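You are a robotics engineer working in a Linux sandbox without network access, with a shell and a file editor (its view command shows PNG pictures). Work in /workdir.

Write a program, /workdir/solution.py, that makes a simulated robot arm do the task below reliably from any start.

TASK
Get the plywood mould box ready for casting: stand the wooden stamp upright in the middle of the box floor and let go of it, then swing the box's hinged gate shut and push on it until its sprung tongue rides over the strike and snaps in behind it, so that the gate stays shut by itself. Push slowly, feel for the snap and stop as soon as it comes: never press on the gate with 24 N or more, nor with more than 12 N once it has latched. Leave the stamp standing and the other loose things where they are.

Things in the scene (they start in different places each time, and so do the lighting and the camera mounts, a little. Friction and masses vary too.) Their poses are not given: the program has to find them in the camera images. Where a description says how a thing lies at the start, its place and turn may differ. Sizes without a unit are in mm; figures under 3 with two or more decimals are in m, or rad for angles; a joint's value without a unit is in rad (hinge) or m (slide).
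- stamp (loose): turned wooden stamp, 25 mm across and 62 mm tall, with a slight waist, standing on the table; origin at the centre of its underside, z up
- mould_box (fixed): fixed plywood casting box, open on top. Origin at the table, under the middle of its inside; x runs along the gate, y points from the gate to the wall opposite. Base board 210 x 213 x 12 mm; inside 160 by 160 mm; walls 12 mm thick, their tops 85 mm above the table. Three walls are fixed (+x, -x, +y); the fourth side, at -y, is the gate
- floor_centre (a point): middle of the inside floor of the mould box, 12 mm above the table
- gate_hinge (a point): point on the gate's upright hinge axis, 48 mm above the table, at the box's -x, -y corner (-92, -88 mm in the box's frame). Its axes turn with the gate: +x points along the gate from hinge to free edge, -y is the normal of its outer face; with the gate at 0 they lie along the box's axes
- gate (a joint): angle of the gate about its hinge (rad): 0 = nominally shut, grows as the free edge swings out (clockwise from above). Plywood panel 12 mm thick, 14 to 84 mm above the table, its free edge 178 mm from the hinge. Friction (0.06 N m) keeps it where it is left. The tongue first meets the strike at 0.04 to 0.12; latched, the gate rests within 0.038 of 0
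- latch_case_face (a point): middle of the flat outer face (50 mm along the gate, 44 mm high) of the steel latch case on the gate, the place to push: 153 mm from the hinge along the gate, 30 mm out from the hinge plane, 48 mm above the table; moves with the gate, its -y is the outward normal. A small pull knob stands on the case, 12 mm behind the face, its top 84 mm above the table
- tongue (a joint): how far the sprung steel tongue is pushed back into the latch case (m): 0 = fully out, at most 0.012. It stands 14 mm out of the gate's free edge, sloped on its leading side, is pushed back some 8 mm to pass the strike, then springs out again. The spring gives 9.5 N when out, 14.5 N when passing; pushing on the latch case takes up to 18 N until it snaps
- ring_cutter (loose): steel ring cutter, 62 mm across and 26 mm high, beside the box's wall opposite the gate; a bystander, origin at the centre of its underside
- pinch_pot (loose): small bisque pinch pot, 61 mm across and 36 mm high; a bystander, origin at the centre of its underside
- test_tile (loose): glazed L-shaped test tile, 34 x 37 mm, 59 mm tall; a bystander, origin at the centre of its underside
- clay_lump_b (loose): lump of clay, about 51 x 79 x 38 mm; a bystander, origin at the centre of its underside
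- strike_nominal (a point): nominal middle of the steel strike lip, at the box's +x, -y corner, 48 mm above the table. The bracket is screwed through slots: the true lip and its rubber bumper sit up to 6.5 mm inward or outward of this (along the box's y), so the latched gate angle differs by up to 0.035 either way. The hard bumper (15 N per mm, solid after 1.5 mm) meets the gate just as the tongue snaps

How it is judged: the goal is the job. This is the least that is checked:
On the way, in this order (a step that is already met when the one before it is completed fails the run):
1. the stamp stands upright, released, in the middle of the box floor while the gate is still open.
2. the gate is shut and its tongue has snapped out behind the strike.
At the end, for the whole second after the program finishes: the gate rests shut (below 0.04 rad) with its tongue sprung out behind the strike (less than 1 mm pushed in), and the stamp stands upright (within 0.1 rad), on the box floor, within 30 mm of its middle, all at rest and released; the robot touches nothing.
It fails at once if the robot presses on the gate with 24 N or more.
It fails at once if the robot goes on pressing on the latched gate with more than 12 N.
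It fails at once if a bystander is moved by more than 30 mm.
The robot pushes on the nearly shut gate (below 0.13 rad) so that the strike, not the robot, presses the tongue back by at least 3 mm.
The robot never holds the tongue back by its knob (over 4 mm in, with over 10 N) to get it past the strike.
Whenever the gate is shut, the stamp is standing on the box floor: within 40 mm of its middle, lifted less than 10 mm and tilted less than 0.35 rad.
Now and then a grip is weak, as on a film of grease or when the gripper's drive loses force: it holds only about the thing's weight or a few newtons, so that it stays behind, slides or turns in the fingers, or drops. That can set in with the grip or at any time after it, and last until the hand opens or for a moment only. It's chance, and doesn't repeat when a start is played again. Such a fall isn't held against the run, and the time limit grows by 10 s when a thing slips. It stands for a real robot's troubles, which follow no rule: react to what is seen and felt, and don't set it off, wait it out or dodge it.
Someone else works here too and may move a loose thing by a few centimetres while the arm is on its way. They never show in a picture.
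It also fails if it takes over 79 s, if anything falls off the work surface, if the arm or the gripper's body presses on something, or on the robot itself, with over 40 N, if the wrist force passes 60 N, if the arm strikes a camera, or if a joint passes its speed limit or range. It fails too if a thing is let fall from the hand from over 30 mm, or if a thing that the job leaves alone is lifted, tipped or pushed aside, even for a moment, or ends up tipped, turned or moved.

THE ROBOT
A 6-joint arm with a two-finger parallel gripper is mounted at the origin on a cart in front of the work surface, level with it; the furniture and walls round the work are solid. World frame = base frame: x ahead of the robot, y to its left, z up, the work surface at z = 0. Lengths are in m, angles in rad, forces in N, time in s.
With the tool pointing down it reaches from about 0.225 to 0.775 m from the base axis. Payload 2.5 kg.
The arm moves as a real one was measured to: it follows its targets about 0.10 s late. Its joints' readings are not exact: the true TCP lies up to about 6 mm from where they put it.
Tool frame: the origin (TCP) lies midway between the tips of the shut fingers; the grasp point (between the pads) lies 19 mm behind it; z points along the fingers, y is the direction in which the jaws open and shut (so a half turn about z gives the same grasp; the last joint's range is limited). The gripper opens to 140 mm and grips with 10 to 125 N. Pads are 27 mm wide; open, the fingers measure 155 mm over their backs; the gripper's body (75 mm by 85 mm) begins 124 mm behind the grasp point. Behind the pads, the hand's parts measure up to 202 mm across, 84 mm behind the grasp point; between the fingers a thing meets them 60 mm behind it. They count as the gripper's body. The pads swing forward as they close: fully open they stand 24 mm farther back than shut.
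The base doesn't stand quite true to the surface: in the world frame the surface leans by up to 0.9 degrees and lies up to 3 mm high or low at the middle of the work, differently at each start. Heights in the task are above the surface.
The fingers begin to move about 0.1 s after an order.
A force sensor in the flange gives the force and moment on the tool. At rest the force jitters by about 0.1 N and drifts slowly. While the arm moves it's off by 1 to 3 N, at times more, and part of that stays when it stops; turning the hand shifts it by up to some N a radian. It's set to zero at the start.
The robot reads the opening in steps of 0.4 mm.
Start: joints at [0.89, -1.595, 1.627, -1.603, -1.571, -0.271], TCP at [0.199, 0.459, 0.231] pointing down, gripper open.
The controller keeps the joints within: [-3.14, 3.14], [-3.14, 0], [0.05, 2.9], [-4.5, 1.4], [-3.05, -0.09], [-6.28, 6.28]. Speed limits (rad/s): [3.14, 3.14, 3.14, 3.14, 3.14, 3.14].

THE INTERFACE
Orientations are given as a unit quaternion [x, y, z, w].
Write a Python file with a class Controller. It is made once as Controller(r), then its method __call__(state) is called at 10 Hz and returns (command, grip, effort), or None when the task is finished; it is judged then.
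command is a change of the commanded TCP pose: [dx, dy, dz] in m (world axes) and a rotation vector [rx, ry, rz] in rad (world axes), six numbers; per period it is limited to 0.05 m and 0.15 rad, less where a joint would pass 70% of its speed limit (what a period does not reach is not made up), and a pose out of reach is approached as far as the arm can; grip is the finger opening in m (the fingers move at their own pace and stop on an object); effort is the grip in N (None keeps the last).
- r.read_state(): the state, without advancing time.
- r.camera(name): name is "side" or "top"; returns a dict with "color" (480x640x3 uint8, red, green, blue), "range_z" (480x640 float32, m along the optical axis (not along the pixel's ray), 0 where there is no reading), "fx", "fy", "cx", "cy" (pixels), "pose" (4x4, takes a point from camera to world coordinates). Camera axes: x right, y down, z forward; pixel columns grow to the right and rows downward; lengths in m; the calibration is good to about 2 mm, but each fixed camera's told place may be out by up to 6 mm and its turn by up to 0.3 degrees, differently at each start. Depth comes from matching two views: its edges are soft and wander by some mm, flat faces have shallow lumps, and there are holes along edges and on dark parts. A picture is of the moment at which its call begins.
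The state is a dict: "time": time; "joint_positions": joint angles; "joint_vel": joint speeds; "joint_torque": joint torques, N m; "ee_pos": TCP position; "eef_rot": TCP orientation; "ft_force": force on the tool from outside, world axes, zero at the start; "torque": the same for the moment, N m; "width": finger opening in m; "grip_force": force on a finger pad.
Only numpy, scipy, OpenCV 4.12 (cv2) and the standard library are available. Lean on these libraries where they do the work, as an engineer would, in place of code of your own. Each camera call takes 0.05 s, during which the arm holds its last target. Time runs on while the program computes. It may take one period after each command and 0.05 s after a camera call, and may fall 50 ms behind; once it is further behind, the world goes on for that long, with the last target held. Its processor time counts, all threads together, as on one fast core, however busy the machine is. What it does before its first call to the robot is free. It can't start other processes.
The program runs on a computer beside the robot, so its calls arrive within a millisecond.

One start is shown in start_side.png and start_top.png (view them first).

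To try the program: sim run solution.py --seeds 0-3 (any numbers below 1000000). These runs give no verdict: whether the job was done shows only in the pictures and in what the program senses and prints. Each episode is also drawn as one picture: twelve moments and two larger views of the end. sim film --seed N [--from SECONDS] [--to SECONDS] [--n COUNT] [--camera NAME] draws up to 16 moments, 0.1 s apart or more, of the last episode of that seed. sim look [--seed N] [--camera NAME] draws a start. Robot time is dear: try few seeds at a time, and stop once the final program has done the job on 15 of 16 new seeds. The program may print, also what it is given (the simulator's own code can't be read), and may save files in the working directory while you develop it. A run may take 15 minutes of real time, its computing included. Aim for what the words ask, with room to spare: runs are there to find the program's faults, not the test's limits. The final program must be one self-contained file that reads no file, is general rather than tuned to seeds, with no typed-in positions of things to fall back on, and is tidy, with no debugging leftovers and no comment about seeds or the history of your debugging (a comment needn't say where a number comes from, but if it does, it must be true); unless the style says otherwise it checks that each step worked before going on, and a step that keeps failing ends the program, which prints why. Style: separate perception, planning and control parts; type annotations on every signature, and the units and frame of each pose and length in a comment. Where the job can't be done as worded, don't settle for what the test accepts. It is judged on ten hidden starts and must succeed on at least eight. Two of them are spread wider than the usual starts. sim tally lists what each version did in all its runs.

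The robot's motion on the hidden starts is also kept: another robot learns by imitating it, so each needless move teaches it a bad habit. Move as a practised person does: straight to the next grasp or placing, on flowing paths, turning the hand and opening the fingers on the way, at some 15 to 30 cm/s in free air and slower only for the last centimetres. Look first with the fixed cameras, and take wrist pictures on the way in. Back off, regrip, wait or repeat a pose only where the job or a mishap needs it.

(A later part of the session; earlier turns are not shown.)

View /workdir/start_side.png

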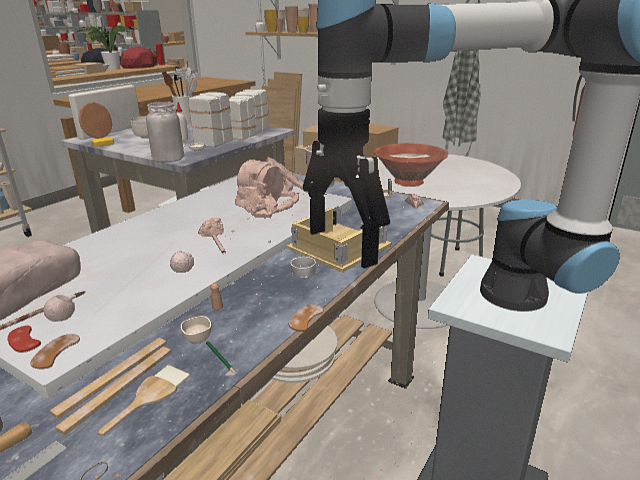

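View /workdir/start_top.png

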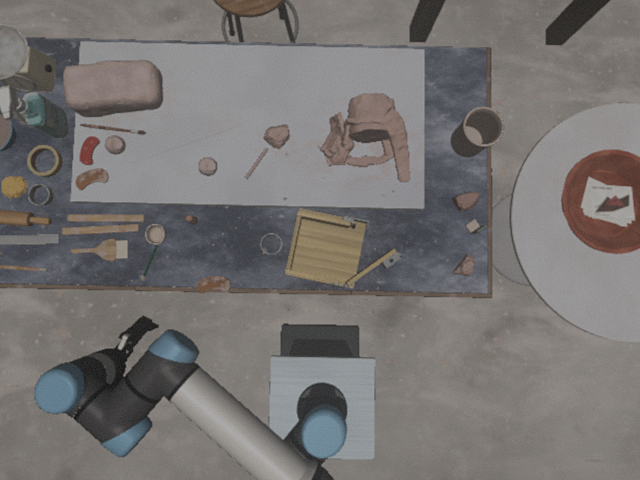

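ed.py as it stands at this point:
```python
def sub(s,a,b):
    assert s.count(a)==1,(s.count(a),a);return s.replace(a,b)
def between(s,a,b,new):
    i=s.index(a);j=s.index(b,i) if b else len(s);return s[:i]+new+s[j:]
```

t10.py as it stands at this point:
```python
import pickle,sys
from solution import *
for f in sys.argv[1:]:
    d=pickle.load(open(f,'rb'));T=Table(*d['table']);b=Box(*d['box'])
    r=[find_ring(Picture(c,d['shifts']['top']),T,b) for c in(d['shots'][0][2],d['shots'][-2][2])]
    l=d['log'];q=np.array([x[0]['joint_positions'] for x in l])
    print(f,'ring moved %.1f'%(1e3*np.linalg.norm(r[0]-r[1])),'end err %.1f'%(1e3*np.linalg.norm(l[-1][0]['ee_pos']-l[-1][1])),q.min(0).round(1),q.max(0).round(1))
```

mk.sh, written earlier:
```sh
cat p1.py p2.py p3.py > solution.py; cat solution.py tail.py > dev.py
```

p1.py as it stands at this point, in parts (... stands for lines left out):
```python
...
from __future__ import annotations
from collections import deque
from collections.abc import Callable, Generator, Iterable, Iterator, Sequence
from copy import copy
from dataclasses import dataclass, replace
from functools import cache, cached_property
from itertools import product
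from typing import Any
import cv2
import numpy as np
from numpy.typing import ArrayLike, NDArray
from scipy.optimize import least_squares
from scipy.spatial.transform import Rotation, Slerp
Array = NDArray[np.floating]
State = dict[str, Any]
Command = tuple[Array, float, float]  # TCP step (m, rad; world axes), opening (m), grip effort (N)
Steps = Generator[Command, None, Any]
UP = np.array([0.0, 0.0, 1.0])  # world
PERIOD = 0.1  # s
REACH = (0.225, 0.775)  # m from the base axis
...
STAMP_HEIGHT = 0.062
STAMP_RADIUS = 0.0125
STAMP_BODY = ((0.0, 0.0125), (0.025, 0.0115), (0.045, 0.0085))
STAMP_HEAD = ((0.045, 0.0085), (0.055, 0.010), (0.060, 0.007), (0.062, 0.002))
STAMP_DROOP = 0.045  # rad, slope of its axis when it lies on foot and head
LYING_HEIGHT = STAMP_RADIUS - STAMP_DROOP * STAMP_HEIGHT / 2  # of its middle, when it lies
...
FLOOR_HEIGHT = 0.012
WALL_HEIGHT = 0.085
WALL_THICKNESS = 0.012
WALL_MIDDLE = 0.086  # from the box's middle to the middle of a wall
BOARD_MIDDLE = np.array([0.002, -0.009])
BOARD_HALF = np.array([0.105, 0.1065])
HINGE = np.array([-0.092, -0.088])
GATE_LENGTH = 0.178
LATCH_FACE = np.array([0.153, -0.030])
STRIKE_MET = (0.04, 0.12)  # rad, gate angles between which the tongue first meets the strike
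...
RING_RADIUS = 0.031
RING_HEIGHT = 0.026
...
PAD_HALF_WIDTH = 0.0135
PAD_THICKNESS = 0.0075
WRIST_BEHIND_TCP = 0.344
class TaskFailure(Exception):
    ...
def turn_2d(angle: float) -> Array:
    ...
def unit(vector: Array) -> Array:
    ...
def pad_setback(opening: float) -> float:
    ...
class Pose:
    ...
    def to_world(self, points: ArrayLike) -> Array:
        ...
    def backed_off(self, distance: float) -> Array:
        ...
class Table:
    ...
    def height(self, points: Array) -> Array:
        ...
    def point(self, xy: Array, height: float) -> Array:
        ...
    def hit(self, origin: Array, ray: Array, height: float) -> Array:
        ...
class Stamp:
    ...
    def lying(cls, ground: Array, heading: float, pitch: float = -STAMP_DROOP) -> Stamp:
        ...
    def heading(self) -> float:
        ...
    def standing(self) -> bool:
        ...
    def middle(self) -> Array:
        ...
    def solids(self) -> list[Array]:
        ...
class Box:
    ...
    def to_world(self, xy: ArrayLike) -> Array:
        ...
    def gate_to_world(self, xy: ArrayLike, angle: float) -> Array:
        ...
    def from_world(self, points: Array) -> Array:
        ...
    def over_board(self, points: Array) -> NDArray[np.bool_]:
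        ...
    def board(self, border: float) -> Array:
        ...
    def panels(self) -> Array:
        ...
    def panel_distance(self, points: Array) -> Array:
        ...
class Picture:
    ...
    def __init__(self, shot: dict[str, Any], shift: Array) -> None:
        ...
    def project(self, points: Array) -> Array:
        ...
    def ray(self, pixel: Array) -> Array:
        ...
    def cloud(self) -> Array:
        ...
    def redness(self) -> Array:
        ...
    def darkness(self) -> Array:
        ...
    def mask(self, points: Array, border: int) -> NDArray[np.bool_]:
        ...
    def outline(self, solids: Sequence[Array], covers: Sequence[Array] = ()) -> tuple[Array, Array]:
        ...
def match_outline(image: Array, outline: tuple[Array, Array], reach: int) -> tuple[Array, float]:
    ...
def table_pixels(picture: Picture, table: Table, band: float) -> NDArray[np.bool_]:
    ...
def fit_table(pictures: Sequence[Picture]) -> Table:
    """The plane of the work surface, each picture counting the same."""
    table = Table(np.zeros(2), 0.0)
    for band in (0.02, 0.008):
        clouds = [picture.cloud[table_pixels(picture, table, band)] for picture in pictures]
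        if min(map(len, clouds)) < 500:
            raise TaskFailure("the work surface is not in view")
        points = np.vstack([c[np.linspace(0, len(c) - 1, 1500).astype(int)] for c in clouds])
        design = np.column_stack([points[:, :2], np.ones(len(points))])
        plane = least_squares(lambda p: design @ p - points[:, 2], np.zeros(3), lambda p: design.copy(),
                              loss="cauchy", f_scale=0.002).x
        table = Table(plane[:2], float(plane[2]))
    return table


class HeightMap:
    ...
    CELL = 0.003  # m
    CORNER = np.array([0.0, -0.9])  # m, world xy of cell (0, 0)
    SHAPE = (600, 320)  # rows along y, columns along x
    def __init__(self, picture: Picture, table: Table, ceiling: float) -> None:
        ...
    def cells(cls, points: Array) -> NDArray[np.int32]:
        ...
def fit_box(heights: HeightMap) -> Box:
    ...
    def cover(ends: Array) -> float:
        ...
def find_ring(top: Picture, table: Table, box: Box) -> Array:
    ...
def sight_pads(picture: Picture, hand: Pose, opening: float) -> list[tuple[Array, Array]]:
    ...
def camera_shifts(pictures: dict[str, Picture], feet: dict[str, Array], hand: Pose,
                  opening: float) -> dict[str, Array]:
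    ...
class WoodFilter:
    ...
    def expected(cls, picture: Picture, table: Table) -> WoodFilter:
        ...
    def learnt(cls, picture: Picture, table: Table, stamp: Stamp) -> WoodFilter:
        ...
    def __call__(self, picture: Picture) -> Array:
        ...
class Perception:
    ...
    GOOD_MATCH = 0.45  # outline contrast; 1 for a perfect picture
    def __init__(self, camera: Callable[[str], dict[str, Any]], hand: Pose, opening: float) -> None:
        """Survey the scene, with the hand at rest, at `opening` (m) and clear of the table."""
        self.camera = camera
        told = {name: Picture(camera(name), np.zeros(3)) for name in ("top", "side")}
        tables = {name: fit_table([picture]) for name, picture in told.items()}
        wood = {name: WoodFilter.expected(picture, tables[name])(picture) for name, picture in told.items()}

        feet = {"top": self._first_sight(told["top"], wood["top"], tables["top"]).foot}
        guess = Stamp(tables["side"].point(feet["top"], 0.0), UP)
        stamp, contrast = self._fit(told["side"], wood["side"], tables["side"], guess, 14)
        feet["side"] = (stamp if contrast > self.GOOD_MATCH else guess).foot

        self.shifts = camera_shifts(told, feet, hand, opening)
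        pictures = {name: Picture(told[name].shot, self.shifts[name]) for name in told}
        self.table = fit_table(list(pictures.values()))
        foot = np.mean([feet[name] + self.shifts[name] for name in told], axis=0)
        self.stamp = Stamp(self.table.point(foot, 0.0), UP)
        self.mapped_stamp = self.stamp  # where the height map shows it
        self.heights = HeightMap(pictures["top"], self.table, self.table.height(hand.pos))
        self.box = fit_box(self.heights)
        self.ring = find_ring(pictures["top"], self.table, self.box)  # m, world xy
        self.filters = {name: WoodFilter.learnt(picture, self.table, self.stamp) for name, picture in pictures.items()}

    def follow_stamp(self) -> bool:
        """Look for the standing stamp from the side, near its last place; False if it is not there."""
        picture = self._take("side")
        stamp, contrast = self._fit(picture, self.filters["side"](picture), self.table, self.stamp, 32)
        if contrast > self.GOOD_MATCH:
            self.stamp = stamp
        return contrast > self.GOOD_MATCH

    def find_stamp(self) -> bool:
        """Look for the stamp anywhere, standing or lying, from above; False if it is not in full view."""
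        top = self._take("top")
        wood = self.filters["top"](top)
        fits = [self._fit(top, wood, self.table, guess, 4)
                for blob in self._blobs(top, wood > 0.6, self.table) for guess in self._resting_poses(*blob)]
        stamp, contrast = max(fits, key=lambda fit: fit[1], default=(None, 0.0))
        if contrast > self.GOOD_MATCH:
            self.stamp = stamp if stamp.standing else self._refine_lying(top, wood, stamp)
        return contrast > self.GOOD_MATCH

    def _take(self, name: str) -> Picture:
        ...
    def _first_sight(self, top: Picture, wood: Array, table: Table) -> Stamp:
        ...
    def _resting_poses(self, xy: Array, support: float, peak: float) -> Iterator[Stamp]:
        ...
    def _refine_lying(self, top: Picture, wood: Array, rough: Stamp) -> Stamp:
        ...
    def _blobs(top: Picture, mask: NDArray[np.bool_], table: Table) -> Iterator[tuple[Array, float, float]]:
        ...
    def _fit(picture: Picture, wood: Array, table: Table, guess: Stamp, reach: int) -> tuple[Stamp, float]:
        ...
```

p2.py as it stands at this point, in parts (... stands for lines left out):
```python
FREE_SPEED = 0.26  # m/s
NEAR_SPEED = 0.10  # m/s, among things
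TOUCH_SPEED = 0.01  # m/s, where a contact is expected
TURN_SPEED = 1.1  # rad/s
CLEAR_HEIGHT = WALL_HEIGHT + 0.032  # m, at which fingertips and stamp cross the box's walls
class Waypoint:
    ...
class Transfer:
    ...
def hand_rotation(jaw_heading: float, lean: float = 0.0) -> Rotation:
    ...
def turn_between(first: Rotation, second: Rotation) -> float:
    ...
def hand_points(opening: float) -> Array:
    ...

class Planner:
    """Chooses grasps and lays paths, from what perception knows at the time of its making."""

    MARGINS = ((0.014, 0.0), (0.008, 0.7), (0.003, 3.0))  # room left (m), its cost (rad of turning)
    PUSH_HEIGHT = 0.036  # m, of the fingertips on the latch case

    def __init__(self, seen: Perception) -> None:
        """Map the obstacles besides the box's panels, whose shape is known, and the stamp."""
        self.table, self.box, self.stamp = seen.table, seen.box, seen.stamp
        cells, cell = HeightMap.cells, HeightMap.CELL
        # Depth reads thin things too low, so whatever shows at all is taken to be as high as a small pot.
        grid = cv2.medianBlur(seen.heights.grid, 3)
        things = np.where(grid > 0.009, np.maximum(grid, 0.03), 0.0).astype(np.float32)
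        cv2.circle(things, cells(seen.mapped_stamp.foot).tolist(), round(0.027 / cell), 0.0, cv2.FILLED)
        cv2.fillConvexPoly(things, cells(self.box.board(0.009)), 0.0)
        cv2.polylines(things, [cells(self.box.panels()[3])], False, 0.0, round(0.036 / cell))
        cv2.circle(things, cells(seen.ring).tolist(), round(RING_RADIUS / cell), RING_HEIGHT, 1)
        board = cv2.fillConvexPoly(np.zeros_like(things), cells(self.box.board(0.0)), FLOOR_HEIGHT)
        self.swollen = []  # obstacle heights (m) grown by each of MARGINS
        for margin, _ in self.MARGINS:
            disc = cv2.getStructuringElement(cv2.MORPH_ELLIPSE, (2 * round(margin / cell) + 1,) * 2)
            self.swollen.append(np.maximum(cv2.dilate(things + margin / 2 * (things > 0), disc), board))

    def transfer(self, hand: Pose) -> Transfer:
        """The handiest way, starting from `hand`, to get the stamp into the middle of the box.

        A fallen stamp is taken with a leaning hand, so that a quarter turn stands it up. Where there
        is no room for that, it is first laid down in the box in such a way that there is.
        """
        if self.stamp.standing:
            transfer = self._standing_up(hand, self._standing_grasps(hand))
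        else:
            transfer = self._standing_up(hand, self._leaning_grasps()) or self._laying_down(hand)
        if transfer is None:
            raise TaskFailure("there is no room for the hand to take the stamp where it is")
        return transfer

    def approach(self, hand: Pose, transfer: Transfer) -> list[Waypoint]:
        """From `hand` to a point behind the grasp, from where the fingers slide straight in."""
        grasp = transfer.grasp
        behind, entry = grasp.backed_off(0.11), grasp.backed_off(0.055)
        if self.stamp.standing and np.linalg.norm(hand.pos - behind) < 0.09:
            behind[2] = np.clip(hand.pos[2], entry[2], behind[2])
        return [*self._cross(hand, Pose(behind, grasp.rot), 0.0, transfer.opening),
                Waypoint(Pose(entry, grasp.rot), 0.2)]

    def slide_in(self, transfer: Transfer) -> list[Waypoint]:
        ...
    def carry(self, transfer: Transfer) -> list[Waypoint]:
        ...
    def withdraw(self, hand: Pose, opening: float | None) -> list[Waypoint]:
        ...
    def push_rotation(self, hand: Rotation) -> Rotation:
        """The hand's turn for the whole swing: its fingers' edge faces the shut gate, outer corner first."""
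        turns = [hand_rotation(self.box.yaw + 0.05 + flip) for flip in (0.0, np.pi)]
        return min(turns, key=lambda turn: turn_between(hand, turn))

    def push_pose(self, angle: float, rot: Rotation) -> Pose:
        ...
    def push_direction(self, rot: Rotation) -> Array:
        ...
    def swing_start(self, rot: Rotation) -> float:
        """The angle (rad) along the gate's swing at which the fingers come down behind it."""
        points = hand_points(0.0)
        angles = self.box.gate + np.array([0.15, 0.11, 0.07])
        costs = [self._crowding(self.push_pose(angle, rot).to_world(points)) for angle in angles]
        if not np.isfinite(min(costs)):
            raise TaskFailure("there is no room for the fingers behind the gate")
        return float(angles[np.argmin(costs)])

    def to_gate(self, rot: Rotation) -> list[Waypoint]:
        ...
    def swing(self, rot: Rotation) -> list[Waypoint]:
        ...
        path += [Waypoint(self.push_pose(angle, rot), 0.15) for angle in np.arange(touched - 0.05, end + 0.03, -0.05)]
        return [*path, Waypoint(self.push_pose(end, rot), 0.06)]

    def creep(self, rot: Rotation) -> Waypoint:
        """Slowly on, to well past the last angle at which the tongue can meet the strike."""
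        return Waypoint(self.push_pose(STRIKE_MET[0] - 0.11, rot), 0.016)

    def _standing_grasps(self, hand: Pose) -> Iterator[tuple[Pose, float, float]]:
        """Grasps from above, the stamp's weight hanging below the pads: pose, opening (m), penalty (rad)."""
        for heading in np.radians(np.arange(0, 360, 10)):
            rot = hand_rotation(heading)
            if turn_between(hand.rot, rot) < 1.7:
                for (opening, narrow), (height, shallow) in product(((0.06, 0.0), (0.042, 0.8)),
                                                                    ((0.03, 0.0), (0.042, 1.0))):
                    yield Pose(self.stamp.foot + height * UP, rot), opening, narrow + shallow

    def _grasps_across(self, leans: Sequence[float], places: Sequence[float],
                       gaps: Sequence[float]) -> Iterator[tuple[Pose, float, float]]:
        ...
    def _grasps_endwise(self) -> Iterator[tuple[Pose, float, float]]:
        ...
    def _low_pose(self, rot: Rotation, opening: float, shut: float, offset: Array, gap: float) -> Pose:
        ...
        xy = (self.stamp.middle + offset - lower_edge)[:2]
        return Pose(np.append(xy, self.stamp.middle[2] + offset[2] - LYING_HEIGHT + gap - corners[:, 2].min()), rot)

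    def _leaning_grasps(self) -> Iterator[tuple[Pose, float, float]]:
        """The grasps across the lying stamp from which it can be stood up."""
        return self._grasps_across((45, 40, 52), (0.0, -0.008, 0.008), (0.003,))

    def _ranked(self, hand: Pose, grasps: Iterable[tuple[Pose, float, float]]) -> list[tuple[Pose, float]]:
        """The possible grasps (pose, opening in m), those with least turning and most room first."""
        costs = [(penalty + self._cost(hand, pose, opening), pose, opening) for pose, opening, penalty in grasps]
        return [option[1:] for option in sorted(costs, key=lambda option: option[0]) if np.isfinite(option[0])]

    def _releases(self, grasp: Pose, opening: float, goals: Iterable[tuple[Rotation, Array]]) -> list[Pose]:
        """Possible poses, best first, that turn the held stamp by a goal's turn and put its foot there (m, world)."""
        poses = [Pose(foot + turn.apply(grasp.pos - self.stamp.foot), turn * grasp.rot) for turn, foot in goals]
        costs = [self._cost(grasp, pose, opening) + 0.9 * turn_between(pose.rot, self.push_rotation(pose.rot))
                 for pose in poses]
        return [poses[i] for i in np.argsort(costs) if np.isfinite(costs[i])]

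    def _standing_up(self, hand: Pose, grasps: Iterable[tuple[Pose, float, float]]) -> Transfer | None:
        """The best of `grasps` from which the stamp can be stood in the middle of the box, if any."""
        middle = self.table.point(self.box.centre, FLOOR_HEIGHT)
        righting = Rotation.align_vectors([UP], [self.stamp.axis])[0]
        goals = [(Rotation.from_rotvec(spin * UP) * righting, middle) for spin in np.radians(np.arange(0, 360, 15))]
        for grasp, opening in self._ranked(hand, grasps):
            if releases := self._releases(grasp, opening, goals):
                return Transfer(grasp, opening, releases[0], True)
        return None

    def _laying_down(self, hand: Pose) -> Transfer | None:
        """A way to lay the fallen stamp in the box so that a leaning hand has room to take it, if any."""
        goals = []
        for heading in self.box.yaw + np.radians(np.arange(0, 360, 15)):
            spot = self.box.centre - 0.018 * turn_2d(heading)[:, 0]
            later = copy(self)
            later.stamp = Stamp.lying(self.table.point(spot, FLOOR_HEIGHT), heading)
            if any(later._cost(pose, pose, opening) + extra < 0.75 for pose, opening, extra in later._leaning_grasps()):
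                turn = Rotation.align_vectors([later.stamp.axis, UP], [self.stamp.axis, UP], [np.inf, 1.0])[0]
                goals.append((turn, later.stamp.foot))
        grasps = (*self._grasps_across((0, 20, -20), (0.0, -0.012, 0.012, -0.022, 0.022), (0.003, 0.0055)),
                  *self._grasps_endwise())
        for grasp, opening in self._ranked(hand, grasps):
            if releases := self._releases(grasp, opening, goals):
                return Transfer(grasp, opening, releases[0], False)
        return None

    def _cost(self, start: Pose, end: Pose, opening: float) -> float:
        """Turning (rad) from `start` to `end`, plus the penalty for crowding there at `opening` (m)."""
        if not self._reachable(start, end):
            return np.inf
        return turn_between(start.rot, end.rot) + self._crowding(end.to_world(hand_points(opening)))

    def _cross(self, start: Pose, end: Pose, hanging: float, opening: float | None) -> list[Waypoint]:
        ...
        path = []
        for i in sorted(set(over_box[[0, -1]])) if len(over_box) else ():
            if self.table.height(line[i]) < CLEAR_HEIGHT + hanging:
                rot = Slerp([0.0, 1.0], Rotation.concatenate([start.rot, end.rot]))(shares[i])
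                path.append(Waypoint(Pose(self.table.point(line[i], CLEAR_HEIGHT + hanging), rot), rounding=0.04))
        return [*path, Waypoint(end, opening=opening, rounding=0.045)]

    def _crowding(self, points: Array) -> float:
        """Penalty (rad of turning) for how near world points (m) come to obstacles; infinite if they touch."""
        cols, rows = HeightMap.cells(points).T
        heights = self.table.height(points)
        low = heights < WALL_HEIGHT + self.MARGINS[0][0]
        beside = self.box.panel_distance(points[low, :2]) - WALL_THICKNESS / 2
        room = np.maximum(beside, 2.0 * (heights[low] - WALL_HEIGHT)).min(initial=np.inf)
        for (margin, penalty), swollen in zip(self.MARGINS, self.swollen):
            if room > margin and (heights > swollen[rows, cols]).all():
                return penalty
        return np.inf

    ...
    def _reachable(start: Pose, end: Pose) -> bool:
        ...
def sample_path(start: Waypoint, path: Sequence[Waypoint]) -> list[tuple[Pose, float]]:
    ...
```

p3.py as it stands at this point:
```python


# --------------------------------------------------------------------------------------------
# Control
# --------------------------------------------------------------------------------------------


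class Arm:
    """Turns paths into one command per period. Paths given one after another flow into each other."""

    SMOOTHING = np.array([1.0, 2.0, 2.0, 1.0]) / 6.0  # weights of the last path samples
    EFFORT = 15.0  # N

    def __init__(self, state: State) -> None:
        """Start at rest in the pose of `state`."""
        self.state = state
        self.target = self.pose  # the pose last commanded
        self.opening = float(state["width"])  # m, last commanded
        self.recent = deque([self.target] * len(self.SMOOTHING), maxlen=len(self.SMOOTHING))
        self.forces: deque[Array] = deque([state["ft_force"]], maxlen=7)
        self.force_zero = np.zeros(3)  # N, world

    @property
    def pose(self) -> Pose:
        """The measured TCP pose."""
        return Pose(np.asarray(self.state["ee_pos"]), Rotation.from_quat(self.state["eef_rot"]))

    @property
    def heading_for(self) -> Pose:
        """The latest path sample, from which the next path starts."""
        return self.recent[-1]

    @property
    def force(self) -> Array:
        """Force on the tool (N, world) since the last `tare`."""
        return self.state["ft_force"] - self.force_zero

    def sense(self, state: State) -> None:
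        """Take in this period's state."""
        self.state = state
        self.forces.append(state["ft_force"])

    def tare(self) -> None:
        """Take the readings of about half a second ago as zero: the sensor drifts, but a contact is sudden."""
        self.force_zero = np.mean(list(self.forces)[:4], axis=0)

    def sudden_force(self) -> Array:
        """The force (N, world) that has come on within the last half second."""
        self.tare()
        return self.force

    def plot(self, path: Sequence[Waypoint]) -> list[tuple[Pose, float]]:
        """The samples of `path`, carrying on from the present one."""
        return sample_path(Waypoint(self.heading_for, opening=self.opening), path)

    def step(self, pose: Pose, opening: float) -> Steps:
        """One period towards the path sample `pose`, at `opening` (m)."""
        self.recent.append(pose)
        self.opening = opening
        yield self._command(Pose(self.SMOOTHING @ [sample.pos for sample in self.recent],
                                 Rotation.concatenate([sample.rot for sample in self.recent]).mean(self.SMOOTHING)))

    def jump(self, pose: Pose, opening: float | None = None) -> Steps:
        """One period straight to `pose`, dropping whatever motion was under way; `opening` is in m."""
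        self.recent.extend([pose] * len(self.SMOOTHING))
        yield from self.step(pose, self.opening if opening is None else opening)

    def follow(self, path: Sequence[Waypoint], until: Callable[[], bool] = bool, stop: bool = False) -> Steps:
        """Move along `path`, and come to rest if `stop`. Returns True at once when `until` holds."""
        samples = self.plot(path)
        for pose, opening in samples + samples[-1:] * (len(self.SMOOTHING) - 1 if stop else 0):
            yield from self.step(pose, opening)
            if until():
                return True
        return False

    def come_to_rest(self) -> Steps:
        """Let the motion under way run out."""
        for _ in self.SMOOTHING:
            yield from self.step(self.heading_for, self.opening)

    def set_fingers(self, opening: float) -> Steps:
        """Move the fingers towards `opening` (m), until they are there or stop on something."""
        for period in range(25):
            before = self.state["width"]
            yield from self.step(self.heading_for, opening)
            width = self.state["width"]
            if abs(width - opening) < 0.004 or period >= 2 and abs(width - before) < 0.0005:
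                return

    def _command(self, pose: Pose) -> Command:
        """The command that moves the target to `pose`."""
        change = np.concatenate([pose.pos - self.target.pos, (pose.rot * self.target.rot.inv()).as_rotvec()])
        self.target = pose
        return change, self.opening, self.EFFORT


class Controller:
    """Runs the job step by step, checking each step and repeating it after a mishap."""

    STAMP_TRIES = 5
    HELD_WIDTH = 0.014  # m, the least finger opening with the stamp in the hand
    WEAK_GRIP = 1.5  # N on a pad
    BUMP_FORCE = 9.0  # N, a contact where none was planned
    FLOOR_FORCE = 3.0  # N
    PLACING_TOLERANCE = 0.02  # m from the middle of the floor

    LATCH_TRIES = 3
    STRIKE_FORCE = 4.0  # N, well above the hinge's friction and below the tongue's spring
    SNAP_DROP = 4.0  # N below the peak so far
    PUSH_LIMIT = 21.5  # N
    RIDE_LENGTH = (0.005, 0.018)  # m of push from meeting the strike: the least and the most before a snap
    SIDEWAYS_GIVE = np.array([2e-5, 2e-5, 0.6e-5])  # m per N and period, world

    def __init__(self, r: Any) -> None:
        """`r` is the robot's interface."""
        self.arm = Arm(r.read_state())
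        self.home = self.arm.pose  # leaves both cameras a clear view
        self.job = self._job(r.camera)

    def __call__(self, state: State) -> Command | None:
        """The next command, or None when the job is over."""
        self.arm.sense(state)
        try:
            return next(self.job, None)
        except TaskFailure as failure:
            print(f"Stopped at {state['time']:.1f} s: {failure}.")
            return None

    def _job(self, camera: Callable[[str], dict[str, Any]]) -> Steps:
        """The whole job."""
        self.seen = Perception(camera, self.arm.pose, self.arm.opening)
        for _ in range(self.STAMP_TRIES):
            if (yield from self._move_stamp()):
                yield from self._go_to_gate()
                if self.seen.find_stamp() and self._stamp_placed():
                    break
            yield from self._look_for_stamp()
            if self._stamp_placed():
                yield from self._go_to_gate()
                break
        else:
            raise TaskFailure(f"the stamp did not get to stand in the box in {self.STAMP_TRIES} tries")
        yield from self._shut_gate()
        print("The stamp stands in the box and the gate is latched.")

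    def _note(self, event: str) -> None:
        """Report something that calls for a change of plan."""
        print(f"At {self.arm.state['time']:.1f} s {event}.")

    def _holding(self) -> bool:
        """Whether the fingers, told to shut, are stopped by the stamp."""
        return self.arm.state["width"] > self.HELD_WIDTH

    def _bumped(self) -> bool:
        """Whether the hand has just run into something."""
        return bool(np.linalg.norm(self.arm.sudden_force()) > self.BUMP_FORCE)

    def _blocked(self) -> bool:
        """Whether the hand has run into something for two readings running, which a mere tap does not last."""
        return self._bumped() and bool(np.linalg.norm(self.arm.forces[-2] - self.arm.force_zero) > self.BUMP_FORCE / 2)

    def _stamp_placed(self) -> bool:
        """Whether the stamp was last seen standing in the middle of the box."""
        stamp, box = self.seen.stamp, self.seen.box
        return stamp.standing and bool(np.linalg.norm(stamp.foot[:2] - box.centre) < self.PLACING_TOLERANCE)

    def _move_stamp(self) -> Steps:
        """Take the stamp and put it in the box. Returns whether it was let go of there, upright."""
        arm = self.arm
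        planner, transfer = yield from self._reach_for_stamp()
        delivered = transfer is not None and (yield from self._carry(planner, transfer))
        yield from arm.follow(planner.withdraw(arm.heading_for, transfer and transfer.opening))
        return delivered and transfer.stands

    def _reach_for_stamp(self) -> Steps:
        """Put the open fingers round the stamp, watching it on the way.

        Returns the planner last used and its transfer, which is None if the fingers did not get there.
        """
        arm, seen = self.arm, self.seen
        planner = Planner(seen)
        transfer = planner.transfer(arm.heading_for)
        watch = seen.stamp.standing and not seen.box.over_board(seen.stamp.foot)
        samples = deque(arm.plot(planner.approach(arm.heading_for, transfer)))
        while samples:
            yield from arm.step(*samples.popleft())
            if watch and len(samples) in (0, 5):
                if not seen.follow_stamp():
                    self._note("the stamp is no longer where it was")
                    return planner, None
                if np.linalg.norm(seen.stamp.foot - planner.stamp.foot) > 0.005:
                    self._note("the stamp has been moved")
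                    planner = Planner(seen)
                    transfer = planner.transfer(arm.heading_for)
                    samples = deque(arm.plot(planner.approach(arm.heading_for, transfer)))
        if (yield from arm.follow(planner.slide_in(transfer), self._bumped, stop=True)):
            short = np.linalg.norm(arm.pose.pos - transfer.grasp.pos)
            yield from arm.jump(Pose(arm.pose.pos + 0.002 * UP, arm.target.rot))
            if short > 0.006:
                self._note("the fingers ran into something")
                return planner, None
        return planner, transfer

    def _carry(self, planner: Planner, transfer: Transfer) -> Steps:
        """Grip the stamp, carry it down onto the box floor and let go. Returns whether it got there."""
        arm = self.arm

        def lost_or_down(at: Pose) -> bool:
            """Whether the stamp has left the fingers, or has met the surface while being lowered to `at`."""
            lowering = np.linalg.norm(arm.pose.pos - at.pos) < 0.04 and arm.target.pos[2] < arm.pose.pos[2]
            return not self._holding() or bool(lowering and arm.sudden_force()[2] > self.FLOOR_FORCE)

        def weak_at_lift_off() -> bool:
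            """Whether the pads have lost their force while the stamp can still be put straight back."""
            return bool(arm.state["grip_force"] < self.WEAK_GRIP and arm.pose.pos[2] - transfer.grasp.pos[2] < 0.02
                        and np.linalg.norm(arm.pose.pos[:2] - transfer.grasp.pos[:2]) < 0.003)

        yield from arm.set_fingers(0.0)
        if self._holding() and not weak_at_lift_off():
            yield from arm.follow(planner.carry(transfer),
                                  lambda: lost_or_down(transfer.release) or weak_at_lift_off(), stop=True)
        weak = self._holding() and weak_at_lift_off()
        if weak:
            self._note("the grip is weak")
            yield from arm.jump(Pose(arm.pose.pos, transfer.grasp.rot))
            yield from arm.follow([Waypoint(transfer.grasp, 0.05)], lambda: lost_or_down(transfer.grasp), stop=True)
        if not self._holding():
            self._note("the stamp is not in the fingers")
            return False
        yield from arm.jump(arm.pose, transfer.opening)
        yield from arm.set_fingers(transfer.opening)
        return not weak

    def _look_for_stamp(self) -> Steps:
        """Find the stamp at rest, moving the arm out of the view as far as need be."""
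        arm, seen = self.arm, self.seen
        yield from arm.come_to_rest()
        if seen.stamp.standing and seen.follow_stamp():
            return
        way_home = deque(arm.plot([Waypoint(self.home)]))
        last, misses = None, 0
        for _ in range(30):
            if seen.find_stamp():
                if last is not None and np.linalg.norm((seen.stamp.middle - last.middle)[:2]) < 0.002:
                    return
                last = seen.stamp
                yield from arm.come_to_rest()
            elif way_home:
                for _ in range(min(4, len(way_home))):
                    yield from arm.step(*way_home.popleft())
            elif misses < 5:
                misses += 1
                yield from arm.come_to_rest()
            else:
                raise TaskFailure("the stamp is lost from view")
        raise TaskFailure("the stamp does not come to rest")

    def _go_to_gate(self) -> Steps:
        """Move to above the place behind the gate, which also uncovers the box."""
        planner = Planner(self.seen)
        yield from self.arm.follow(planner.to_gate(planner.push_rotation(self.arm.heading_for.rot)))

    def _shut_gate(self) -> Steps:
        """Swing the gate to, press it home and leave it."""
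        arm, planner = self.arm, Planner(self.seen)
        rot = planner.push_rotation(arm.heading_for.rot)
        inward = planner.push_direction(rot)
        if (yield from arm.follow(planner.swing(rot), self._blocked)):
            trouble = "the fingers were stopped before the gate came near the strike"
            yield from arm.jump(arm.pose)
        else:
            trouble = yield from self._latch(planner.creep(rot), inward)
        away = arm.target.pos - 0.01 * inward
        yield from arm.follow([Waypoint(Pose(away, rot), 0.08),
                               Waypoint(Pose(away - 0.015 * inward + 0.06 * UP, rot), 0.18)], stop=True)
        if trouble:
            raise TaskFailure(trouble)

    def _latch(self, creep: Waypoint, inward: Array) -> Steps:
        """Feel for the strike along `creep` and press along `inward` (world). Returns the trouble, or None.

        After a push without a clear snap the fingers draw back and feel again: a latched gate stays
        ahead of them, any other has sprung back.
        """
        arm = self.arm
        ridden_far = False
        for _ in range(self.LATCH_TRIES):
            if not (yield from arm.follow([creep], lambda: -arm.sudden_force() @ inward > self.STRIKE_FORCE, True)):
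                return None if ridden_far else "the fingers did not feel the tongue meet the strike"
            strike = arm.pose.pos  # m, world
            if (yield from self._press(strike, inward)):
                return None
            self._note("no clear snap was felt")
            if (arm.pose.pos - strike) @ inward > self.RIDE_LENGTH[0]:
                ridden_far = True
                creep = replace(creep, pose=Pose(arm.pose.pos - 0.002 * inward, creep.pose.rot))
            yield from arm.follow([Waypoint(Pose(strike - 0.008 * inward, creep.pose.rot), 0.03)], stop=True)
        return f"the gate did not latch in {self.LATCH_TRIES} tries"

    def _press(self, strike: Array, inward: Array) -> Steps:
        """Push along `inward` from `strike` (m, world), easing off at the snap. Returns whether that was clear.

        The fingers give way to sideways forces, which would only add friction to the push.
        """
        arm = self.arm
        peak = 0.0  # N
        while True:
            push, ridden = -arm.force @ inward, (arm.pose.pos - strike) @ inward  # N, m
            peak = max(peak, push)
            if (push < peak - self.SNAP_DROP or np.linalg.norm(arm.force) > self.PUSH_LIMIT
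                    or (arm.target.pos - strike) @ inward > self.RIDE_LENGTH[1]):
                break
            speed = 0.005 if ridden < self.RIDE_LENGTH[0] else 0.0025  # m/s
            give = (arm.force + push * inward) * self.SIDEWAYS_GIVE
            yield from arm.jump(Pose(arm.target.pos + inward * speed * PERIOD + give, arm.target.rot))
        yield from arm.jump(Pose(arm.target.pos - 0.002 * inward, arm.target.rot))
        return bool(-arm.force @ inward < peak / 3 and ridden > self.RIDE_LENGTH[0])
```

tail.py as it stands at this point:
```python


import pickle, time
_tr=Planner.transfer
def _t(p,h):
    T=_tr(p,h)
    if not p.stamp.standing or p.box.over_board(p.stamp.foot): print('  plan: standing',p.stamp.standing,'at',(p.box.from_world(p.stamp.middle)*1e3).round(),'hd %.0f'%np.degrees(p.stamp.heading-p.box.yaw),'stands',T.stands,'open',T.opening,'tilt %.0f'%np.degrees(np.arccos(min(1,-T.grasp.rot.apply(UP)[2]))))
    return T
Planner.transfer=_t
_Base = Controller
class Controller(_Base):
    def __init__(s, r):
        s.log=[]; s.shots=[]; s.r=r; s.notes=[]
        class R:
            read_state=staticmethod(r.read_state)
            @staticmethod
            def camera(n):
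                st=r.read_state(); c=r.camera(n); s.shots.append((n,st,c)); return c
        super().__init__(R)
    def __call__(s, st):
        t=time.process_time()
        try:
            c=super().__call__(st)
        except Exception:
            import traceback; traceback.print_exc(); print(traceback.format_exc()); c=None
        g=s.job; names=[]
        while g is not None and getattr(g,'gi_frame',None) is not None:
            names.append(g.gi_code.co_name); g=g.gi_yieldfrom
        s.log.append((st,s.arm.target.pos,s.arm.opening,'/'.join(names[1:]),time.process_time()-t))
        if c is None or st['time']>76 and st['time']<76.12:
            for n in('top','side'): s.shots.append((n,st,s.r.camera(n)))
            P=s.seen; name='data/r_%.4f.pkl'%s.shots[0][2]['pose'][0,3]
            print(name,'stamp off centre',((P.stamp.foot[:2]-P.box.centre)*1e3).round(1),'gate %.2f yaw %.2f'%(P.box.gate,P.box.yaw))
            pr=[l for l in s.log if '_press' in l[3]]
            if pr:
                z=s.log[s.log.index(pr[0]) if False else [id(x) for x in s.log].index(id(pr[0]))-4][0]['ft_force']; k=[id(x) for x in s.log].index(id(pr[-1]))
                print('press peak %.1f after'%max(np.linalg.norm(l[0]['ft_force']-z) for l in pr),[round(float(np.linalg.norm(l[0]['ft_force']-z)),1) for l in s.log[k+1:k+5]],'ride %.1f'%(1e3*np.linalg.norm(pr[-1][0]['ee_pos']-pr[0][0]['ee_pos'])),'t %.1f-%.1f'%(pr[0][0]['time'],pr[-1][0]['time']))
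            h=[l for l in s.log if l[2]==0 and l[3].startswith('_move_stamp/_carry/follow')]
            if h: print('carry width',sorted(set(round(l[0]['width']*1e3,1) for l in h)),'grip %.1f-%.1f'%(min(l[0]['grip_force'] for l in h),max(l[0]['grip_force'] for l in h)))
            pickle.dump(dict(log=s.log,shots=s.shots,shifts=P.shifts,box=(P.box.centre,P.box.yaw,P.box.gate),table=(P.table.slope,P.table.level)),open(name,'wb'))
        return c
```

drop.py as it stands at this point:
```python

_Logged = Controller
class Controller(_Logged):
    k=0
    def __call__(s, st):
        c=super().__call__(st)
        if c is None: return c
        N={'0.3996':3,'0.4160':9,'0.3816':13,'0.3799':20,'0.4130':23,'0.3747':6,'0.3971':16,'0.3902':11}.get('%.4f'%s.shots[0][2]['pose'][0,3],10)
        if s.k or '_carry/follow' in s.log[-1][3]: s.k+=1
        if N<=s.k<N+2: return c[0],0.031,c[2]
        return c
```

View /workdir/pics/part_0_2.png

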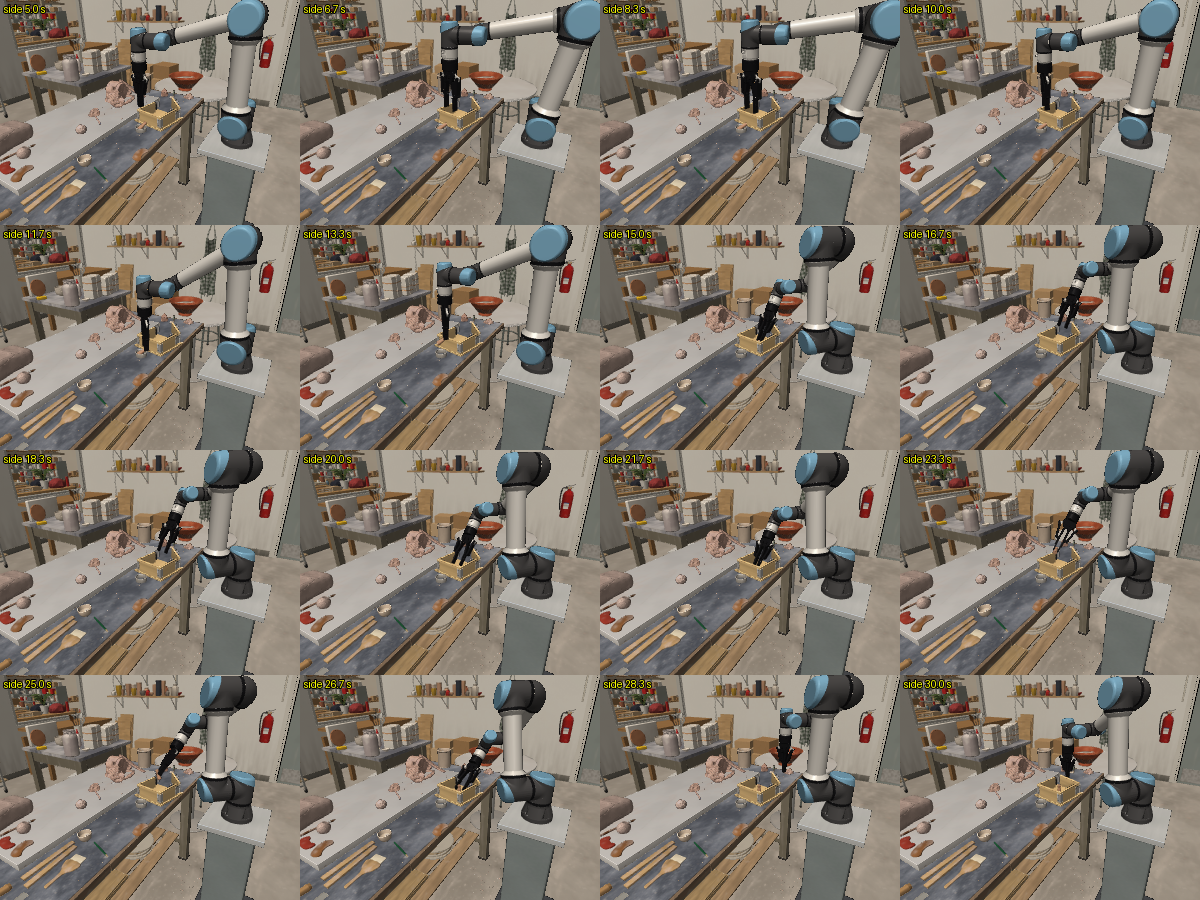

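```bash
cd /workdir; python3 - <<'E'
from ed import *
s=open('p1.py').read()
s=sub(s,"for band in (0.02, 0.008):","for band in (0.02, 0.012, 0.008):")
s=sub(s,'''        feet["side"] = (stamp if contrast > self.GOOD_MATCH else guess).foot
''','''        self.seen_from_side = contrast > self.GOOD_MATCH
        feet["side"] = (stamp if self.seen_from_side else guess).foot
''')
s=between(s,"    def follow_stamp(","    def find_stamp(",'''    @property
    def can_follow(self) -> bool:
        """Whether the stamp was last known to stand in plain view of the side camera."""
        return self.seen_from_side and self.stamp.standing and not self.box.over_board(self.stamp.foot)

    def follow_stamp(self) -> bool:
        """Look for the standing stamp from the side, near its last place; False if it is not there."""
        picture = self._take("side")
        stamp, contrast = self._fit(picture, self.filters["side"](picture), self.table, self.stamp, 36)
        self.seen_from_side = contrast > self.GOOD_MATCH
        if self.seen_from_side:
            self.stamp = stamp
        return self.seen_from_side

''')
open('p1.py','w').write(s)
s=open('p2.py').read()
s=between(s,"    def __init__(self, seen: Perception)","        self.table, self.box",'''    def __init__(self, seen: Perception, hand: Pose, last_joint: float) -> None:
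        """Map the obstacles for paths that start at `hand`, with the last joint at `last_joint` (rad)."""
        self.hand, self.last_joint = hand, last_joint
''')
s=sub(s,'''    def transfer(self, hand: Pose) -> Transfer:
        """The handiest way, starting from `hand`, to get''','''    def transfer(self) -> Transfer:
        """The handiest way to get''')
s=s.replace("self._standing_up(hand, self._standing_grasps(hand))","self._standing_up(self._standing_grasps())").replace("self._standing_up(hand, self._leaning_grasps()) or self._laying_down(hand)","self._standing_up(self._leaning_grasps()) or self._laying_down()")
s=sub(s,'''    def approach(self, hand: Pose, transfer: Transfer) -> list[Waypoint]:
        """From `hand` to a point behind the grasp, from where the fingers slide straight in."""
        grasp = transfer.grasp''','''    def approach(self, transfer: Transfer) -> list[Waypoint]:
        """To a point behind the grasp, from where the fingers slide straight in."""
        hand, grasp = self.hand, transfer.grasp''')
s=sub(s,"def _standing_grasps(self, hand: Pose)","def _standing_grasps(self)")
s=sub(s,"if turn_between(hand.rot, rot) < 1.7","if turn_between(self.hand.rot, rot) < 1.7")
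s=sub(s,"def _ranked(self, hand: Pose, grasps","def _ranked(self, grasps")
s=sub(s,"penalty + self._cost(hand, pose, opening)","penalty + self._cost(self.hand, pose, opening)")
s=sub(s,"def _standing_up(self, hand: Pose, grasps","def _standing_up(self, grasps")
s=sub(s,"def _laying_down(self, hand: Pose)","def _laying_down(self)")
s=s.replace("self._ranked(hand, grasps)","self._ranked(grasps)")
s=sub(s,"            if any(later._cost(pose, pose, opening) + extra < 0.75 for pose, opening, extra in later._leaning_grasps()):","            if any(penalty < 0.3 and self._reachable(pose, pose) and self._crowding(pose, opening) < 1.0\n                   for pose, opening, penalty in later._leaning_grasps()):")
s=sub(s,"        return turn_between(start.rot, end.rot) + self._crowding(end.to_world(hand_points(opening)))\n",'''        return self._turning(start.rot, end.rot) + self._crowding(end, opening)

    def _turning(self, start: Rotation, end: Rotation) -> float:
        """The turn (rad) from `start` to `end`, plus a penalty if it winds the last joint towards its stop."""
        first, second = (self.hand.rot.inv() * start).as_rotvec(), (start.inv() * end).as_rotvec()
        wound = abs(self.last_joint + first[2] + second[2])
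        return float(np.linalg.norm(second)) + 3.0 * max(0.0, wound - 3.8)
''')
s=between(s,"    def _crowding(","        cols, rows = HeightMap.cells(points).T",'''    def _crowding(self, pose: Pose, opening: float) -> float:
        """Penalty (rad of turning) for how near the hand at `opening` (m) is to obstacles; infinite on touching."""
        points = pose.to_world(hand_points(opening))
''')
s=sub(s,"        points = hand_points(0.0)\n","")
s=sub(s,"self._crowding(self.push_pose(angle, rot).to_world(points))","self._crowding(self.push_pose(angle, rot), 0.0)")
s=sub(s,"key=lambda turn: turn_between(hand, turn))","key=lambda turn: self._turning(hand, turn))")
s=sub(s,'''"""The hand's turn for the whole swing: its''','''"""The turn for the whole swing that is nearest `hand`: the''')
s=s.replace("the fingers' edge faces the shut gate, outer corner first.","the fingers' edge faces the shut gate.")
open('p2.py','w').write(s)
s=open('p3.py').read()
s=s.replace("planner = Planner(seen)","planner = self._planner()").replace("Planner(self.seen)","self._planner()")
s=s.replace("planner.transfer(arm.heading_for)","planner.transfer()").replace("planner.approach(arm.heading_for, transfer)","planner.approach(transfer)")
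s=sub(s,"        watch = seen.stamp.standing and not seen.box.over_board(seen.stamp.foot)\n","")
s=sub(s,"if watch and len(samples)","if seen.can_follow and len(samples)")
s=sub(s,"if seen.stamp.standing and seen.follow_stamp():","if seen.can_follow and seen.follow_stamp():")
s=sub(s,"    def _note(self",'''    def _planner(self) -> Planner:
        """A planner for the scene as last seen and the arm as it is now."""
        return Planner(self.seen, self.arm.heading_for, float(self.arm.state["joint_positions"][5]))

    def _note(self''')
s=sub(s,"    def __init__(self, r: Any)","    seen: Perception  # made at the start of the job\n\n    def __init__(self, r: Any)")
open('p3.py','w').write(s)
s=open('tail.py').read().replace("def _t(p,h)","def _t(p)").replace("_tr(p,h)","_tr(p)");open('tail.py','w').write(s)
open('drop.py','w').write('''
_Logged = Controller
class Controller(_Logged):
    k=0; presses=0
    def key(s): return '%.4f'%s.shots[0][2]['pose'][0,3] if s.shots else ''
    def _press(s,a,b):
        s.presses+=1
        s.PUSH_LIMIT=14.8 if s.key()=='0.4160' and s.presses==1 else 21.5
        ok=yield from super()._press(a,b)
        return ok and not (s.key()=='0.4130' and s.presses==1)
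    def __call__(s, st):
        if s.key()=='0.4130' and s.k in(2,3,4,5,6): st=dict(st,grip_force=0.4)
        c=super().__call__(st)
        if c is None: return c
        N={'0.3996':9,'0.4160':11,'0.3816':13,'0.3747':10}.get(s.key(),1e9)
        if s.k or '_carry/follow' in s.log[-1][3]: s.k+=1
        if N<=s.k<N+2: return c[0],0.031,c[2]
        return c
''')
E
sh mk.sh; sim run devdrop.py --seeds 0,1,2,4,5 | grep -v drawn;  python3 t10.py $(ls -t data/r_*|head -5)
```

```text
seed 0: ran (35.38 s, 1.23 s of it while the program computed)
  peaks (forces smoothed over 0.04 s; joint_speed as a share of its limit): {'wrist_N': 27.61, 'joint_speed': 0.45}
  printed:
    At 4.4 s the stamp is not in the fingers.
      plan: standing False at [-90. 186.] hd -129 stands False open 0.05 tilt 0
      plan: standing False at [ 4. 15.] hd -107 stands True open 0.036 tilt 40
    The stamp stands in the box and the gate is latched.
    data/r_0.3996.pkl stamp off centre [-4.5 -6.8] gate 0.86 yaw -0.25
    press peak 18.3 after [1.0, 1.1, 1.5, 1.9] ride 12.3 t 29.9-33.1
    carry width [20.4, 21.2, 21.5, 31.0] grip 0.0-16.5
seed 1: ran (21.53 s, 0.18 s of it while the program computed)
  peaks (forces smoothed over 0.04 s; joint_speed as a share of its limit): {'wrist_N': 16.5, 'joint_speed': 0.38}
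  printed:
    At 3.6 s the stamp is not in the fingers.
    At 14.9 s no clear snap was felt.
    The stamp stands in the box and the gate is latched.
    data/r_0.4160.pkl stamp off centre [-1.7 -1.5] gate 0.62 yaw 0.23
    press peak 16.7 after [0.5, 0.7, 1.1, 1.7] ride 11.7 t 12.9-19.2
    carry width [20.4, 20.8] grip 2.8-16.2
seed 2: ran (37.53 s, 1.27 s of it while the program computed)
  peaks (forces smoothed over 0.04 s; joint_speed as a share of its limit): {'wrist_N': 28.52, 'joint_speed': 0.45}; upsets: ['stamp was moved 19 mm at 1.5 s']
  printed:
    At 2.0 s the stamp has been moved.
    At 5.1 s the stamp is not in the fingers.
      plan: standing False at [ -0. 146.] hd -80 stands False open 0.05 tilt 20
      plan: standing False at [ 7. 12.] hd -91 stands True open 0.05 tilt 40
    The stamp stands in the box and the gate is latched.
    data/r_0.3816.pkl stamp off centre [-1.6 -8. ] gate 0.68 yaw -0.21
    press peak 16.7 after [0.5, 0.6, 1.3, 1.6] ride 11.6 t 31.9-35.2
    carry width [18.5, 20.4, 20.8, 31.0] grip 0.0-16.2
seed 4: ran (22.48 s, 0.18 s of it while the program computed)
  peaks (forces smoothed over 0.04 s; joint_speed as a share of its limit): {'wrist_N': 17.55, 'joint_speed': 0.48}
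  printed:
    At 3.6 s the grip is weak.
    At 18.0 s no clear snap was felt.
    The stamp stands in the box and the gate is latched.
    data/r_0.4130.pkl stamp off centre [-4.7 -8. ] gate 0.61 yaw 0.16
    press peak 16.4 after [0.5, 0.3, 0.5, 1.1] ride 10.9 t 15.1-17.9
    carry width [20.4, 20.8] grip 0.4-15.7
seed 5: ran (24.73 s, 0.68 s of it while the program computed)
  peaks (forces smoothed over 0.04 s; joint_speed as a share of its limit): {'wrist_N': 25.23, 'joint_speed': 0.67}
  printed:
    At 4.7 s the stamp is not in the fingers.
      plan: standing False at [-13. 301.] hd -157 stands True open 0.05 tilt 45
    The stamp stands in the box and the gate is latched.
    data/r_0.3747.pkl stamp off centre [-2.9 -6.8] gate 0.69 yaw -0.10
    press peak 16.9 after [0.5, 0.5, 1.3, 1.3] ride 11.5 t 19.6-22.4
    carry width [20.4, 20.8, 31.0] grip 0.0-17.0
5 run
data/r_0.3747.pkl ring moved 0.0 end err 3.2 [-0.9 -2.   1.3 -3.7 -1.6 -0.5] [ 0.9 -1.   2.7 -1.3 -1.1  1. ]
data/r_0.3816.pkl ring moved 4.3 end err 3.2 [-1.2 -1.9  1.4 -2.2 -1.9 -5.7] [ 0.9 -1.1  2.3 -1.4 -0.9 -0.3]
data/r_0.3996.pkl ring moved 0.0 end err 3.2 [-1.  -1.9  1.6 -2.2 -1.6 -2. ] [ 0.9 -1.3  2.3 -1.4 -0.9  1.2]
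data/r_0.4160.pkl ring moved 0.0 end err 3.2 [-0.5 -1.6  1.4 -2.1 -1.6 -2.4] [ 0.9 -1.1  2.1 -1.6 -1.6 -0.3]
data/r_0.4130.pkl ring moved 0.0 end err 3.2 [-0.7 -1.6  1.5 -2.1 -1.6 -2.4] [ 0.9 -1.1  2.1 -1.6 -1.6 -0.2]
```

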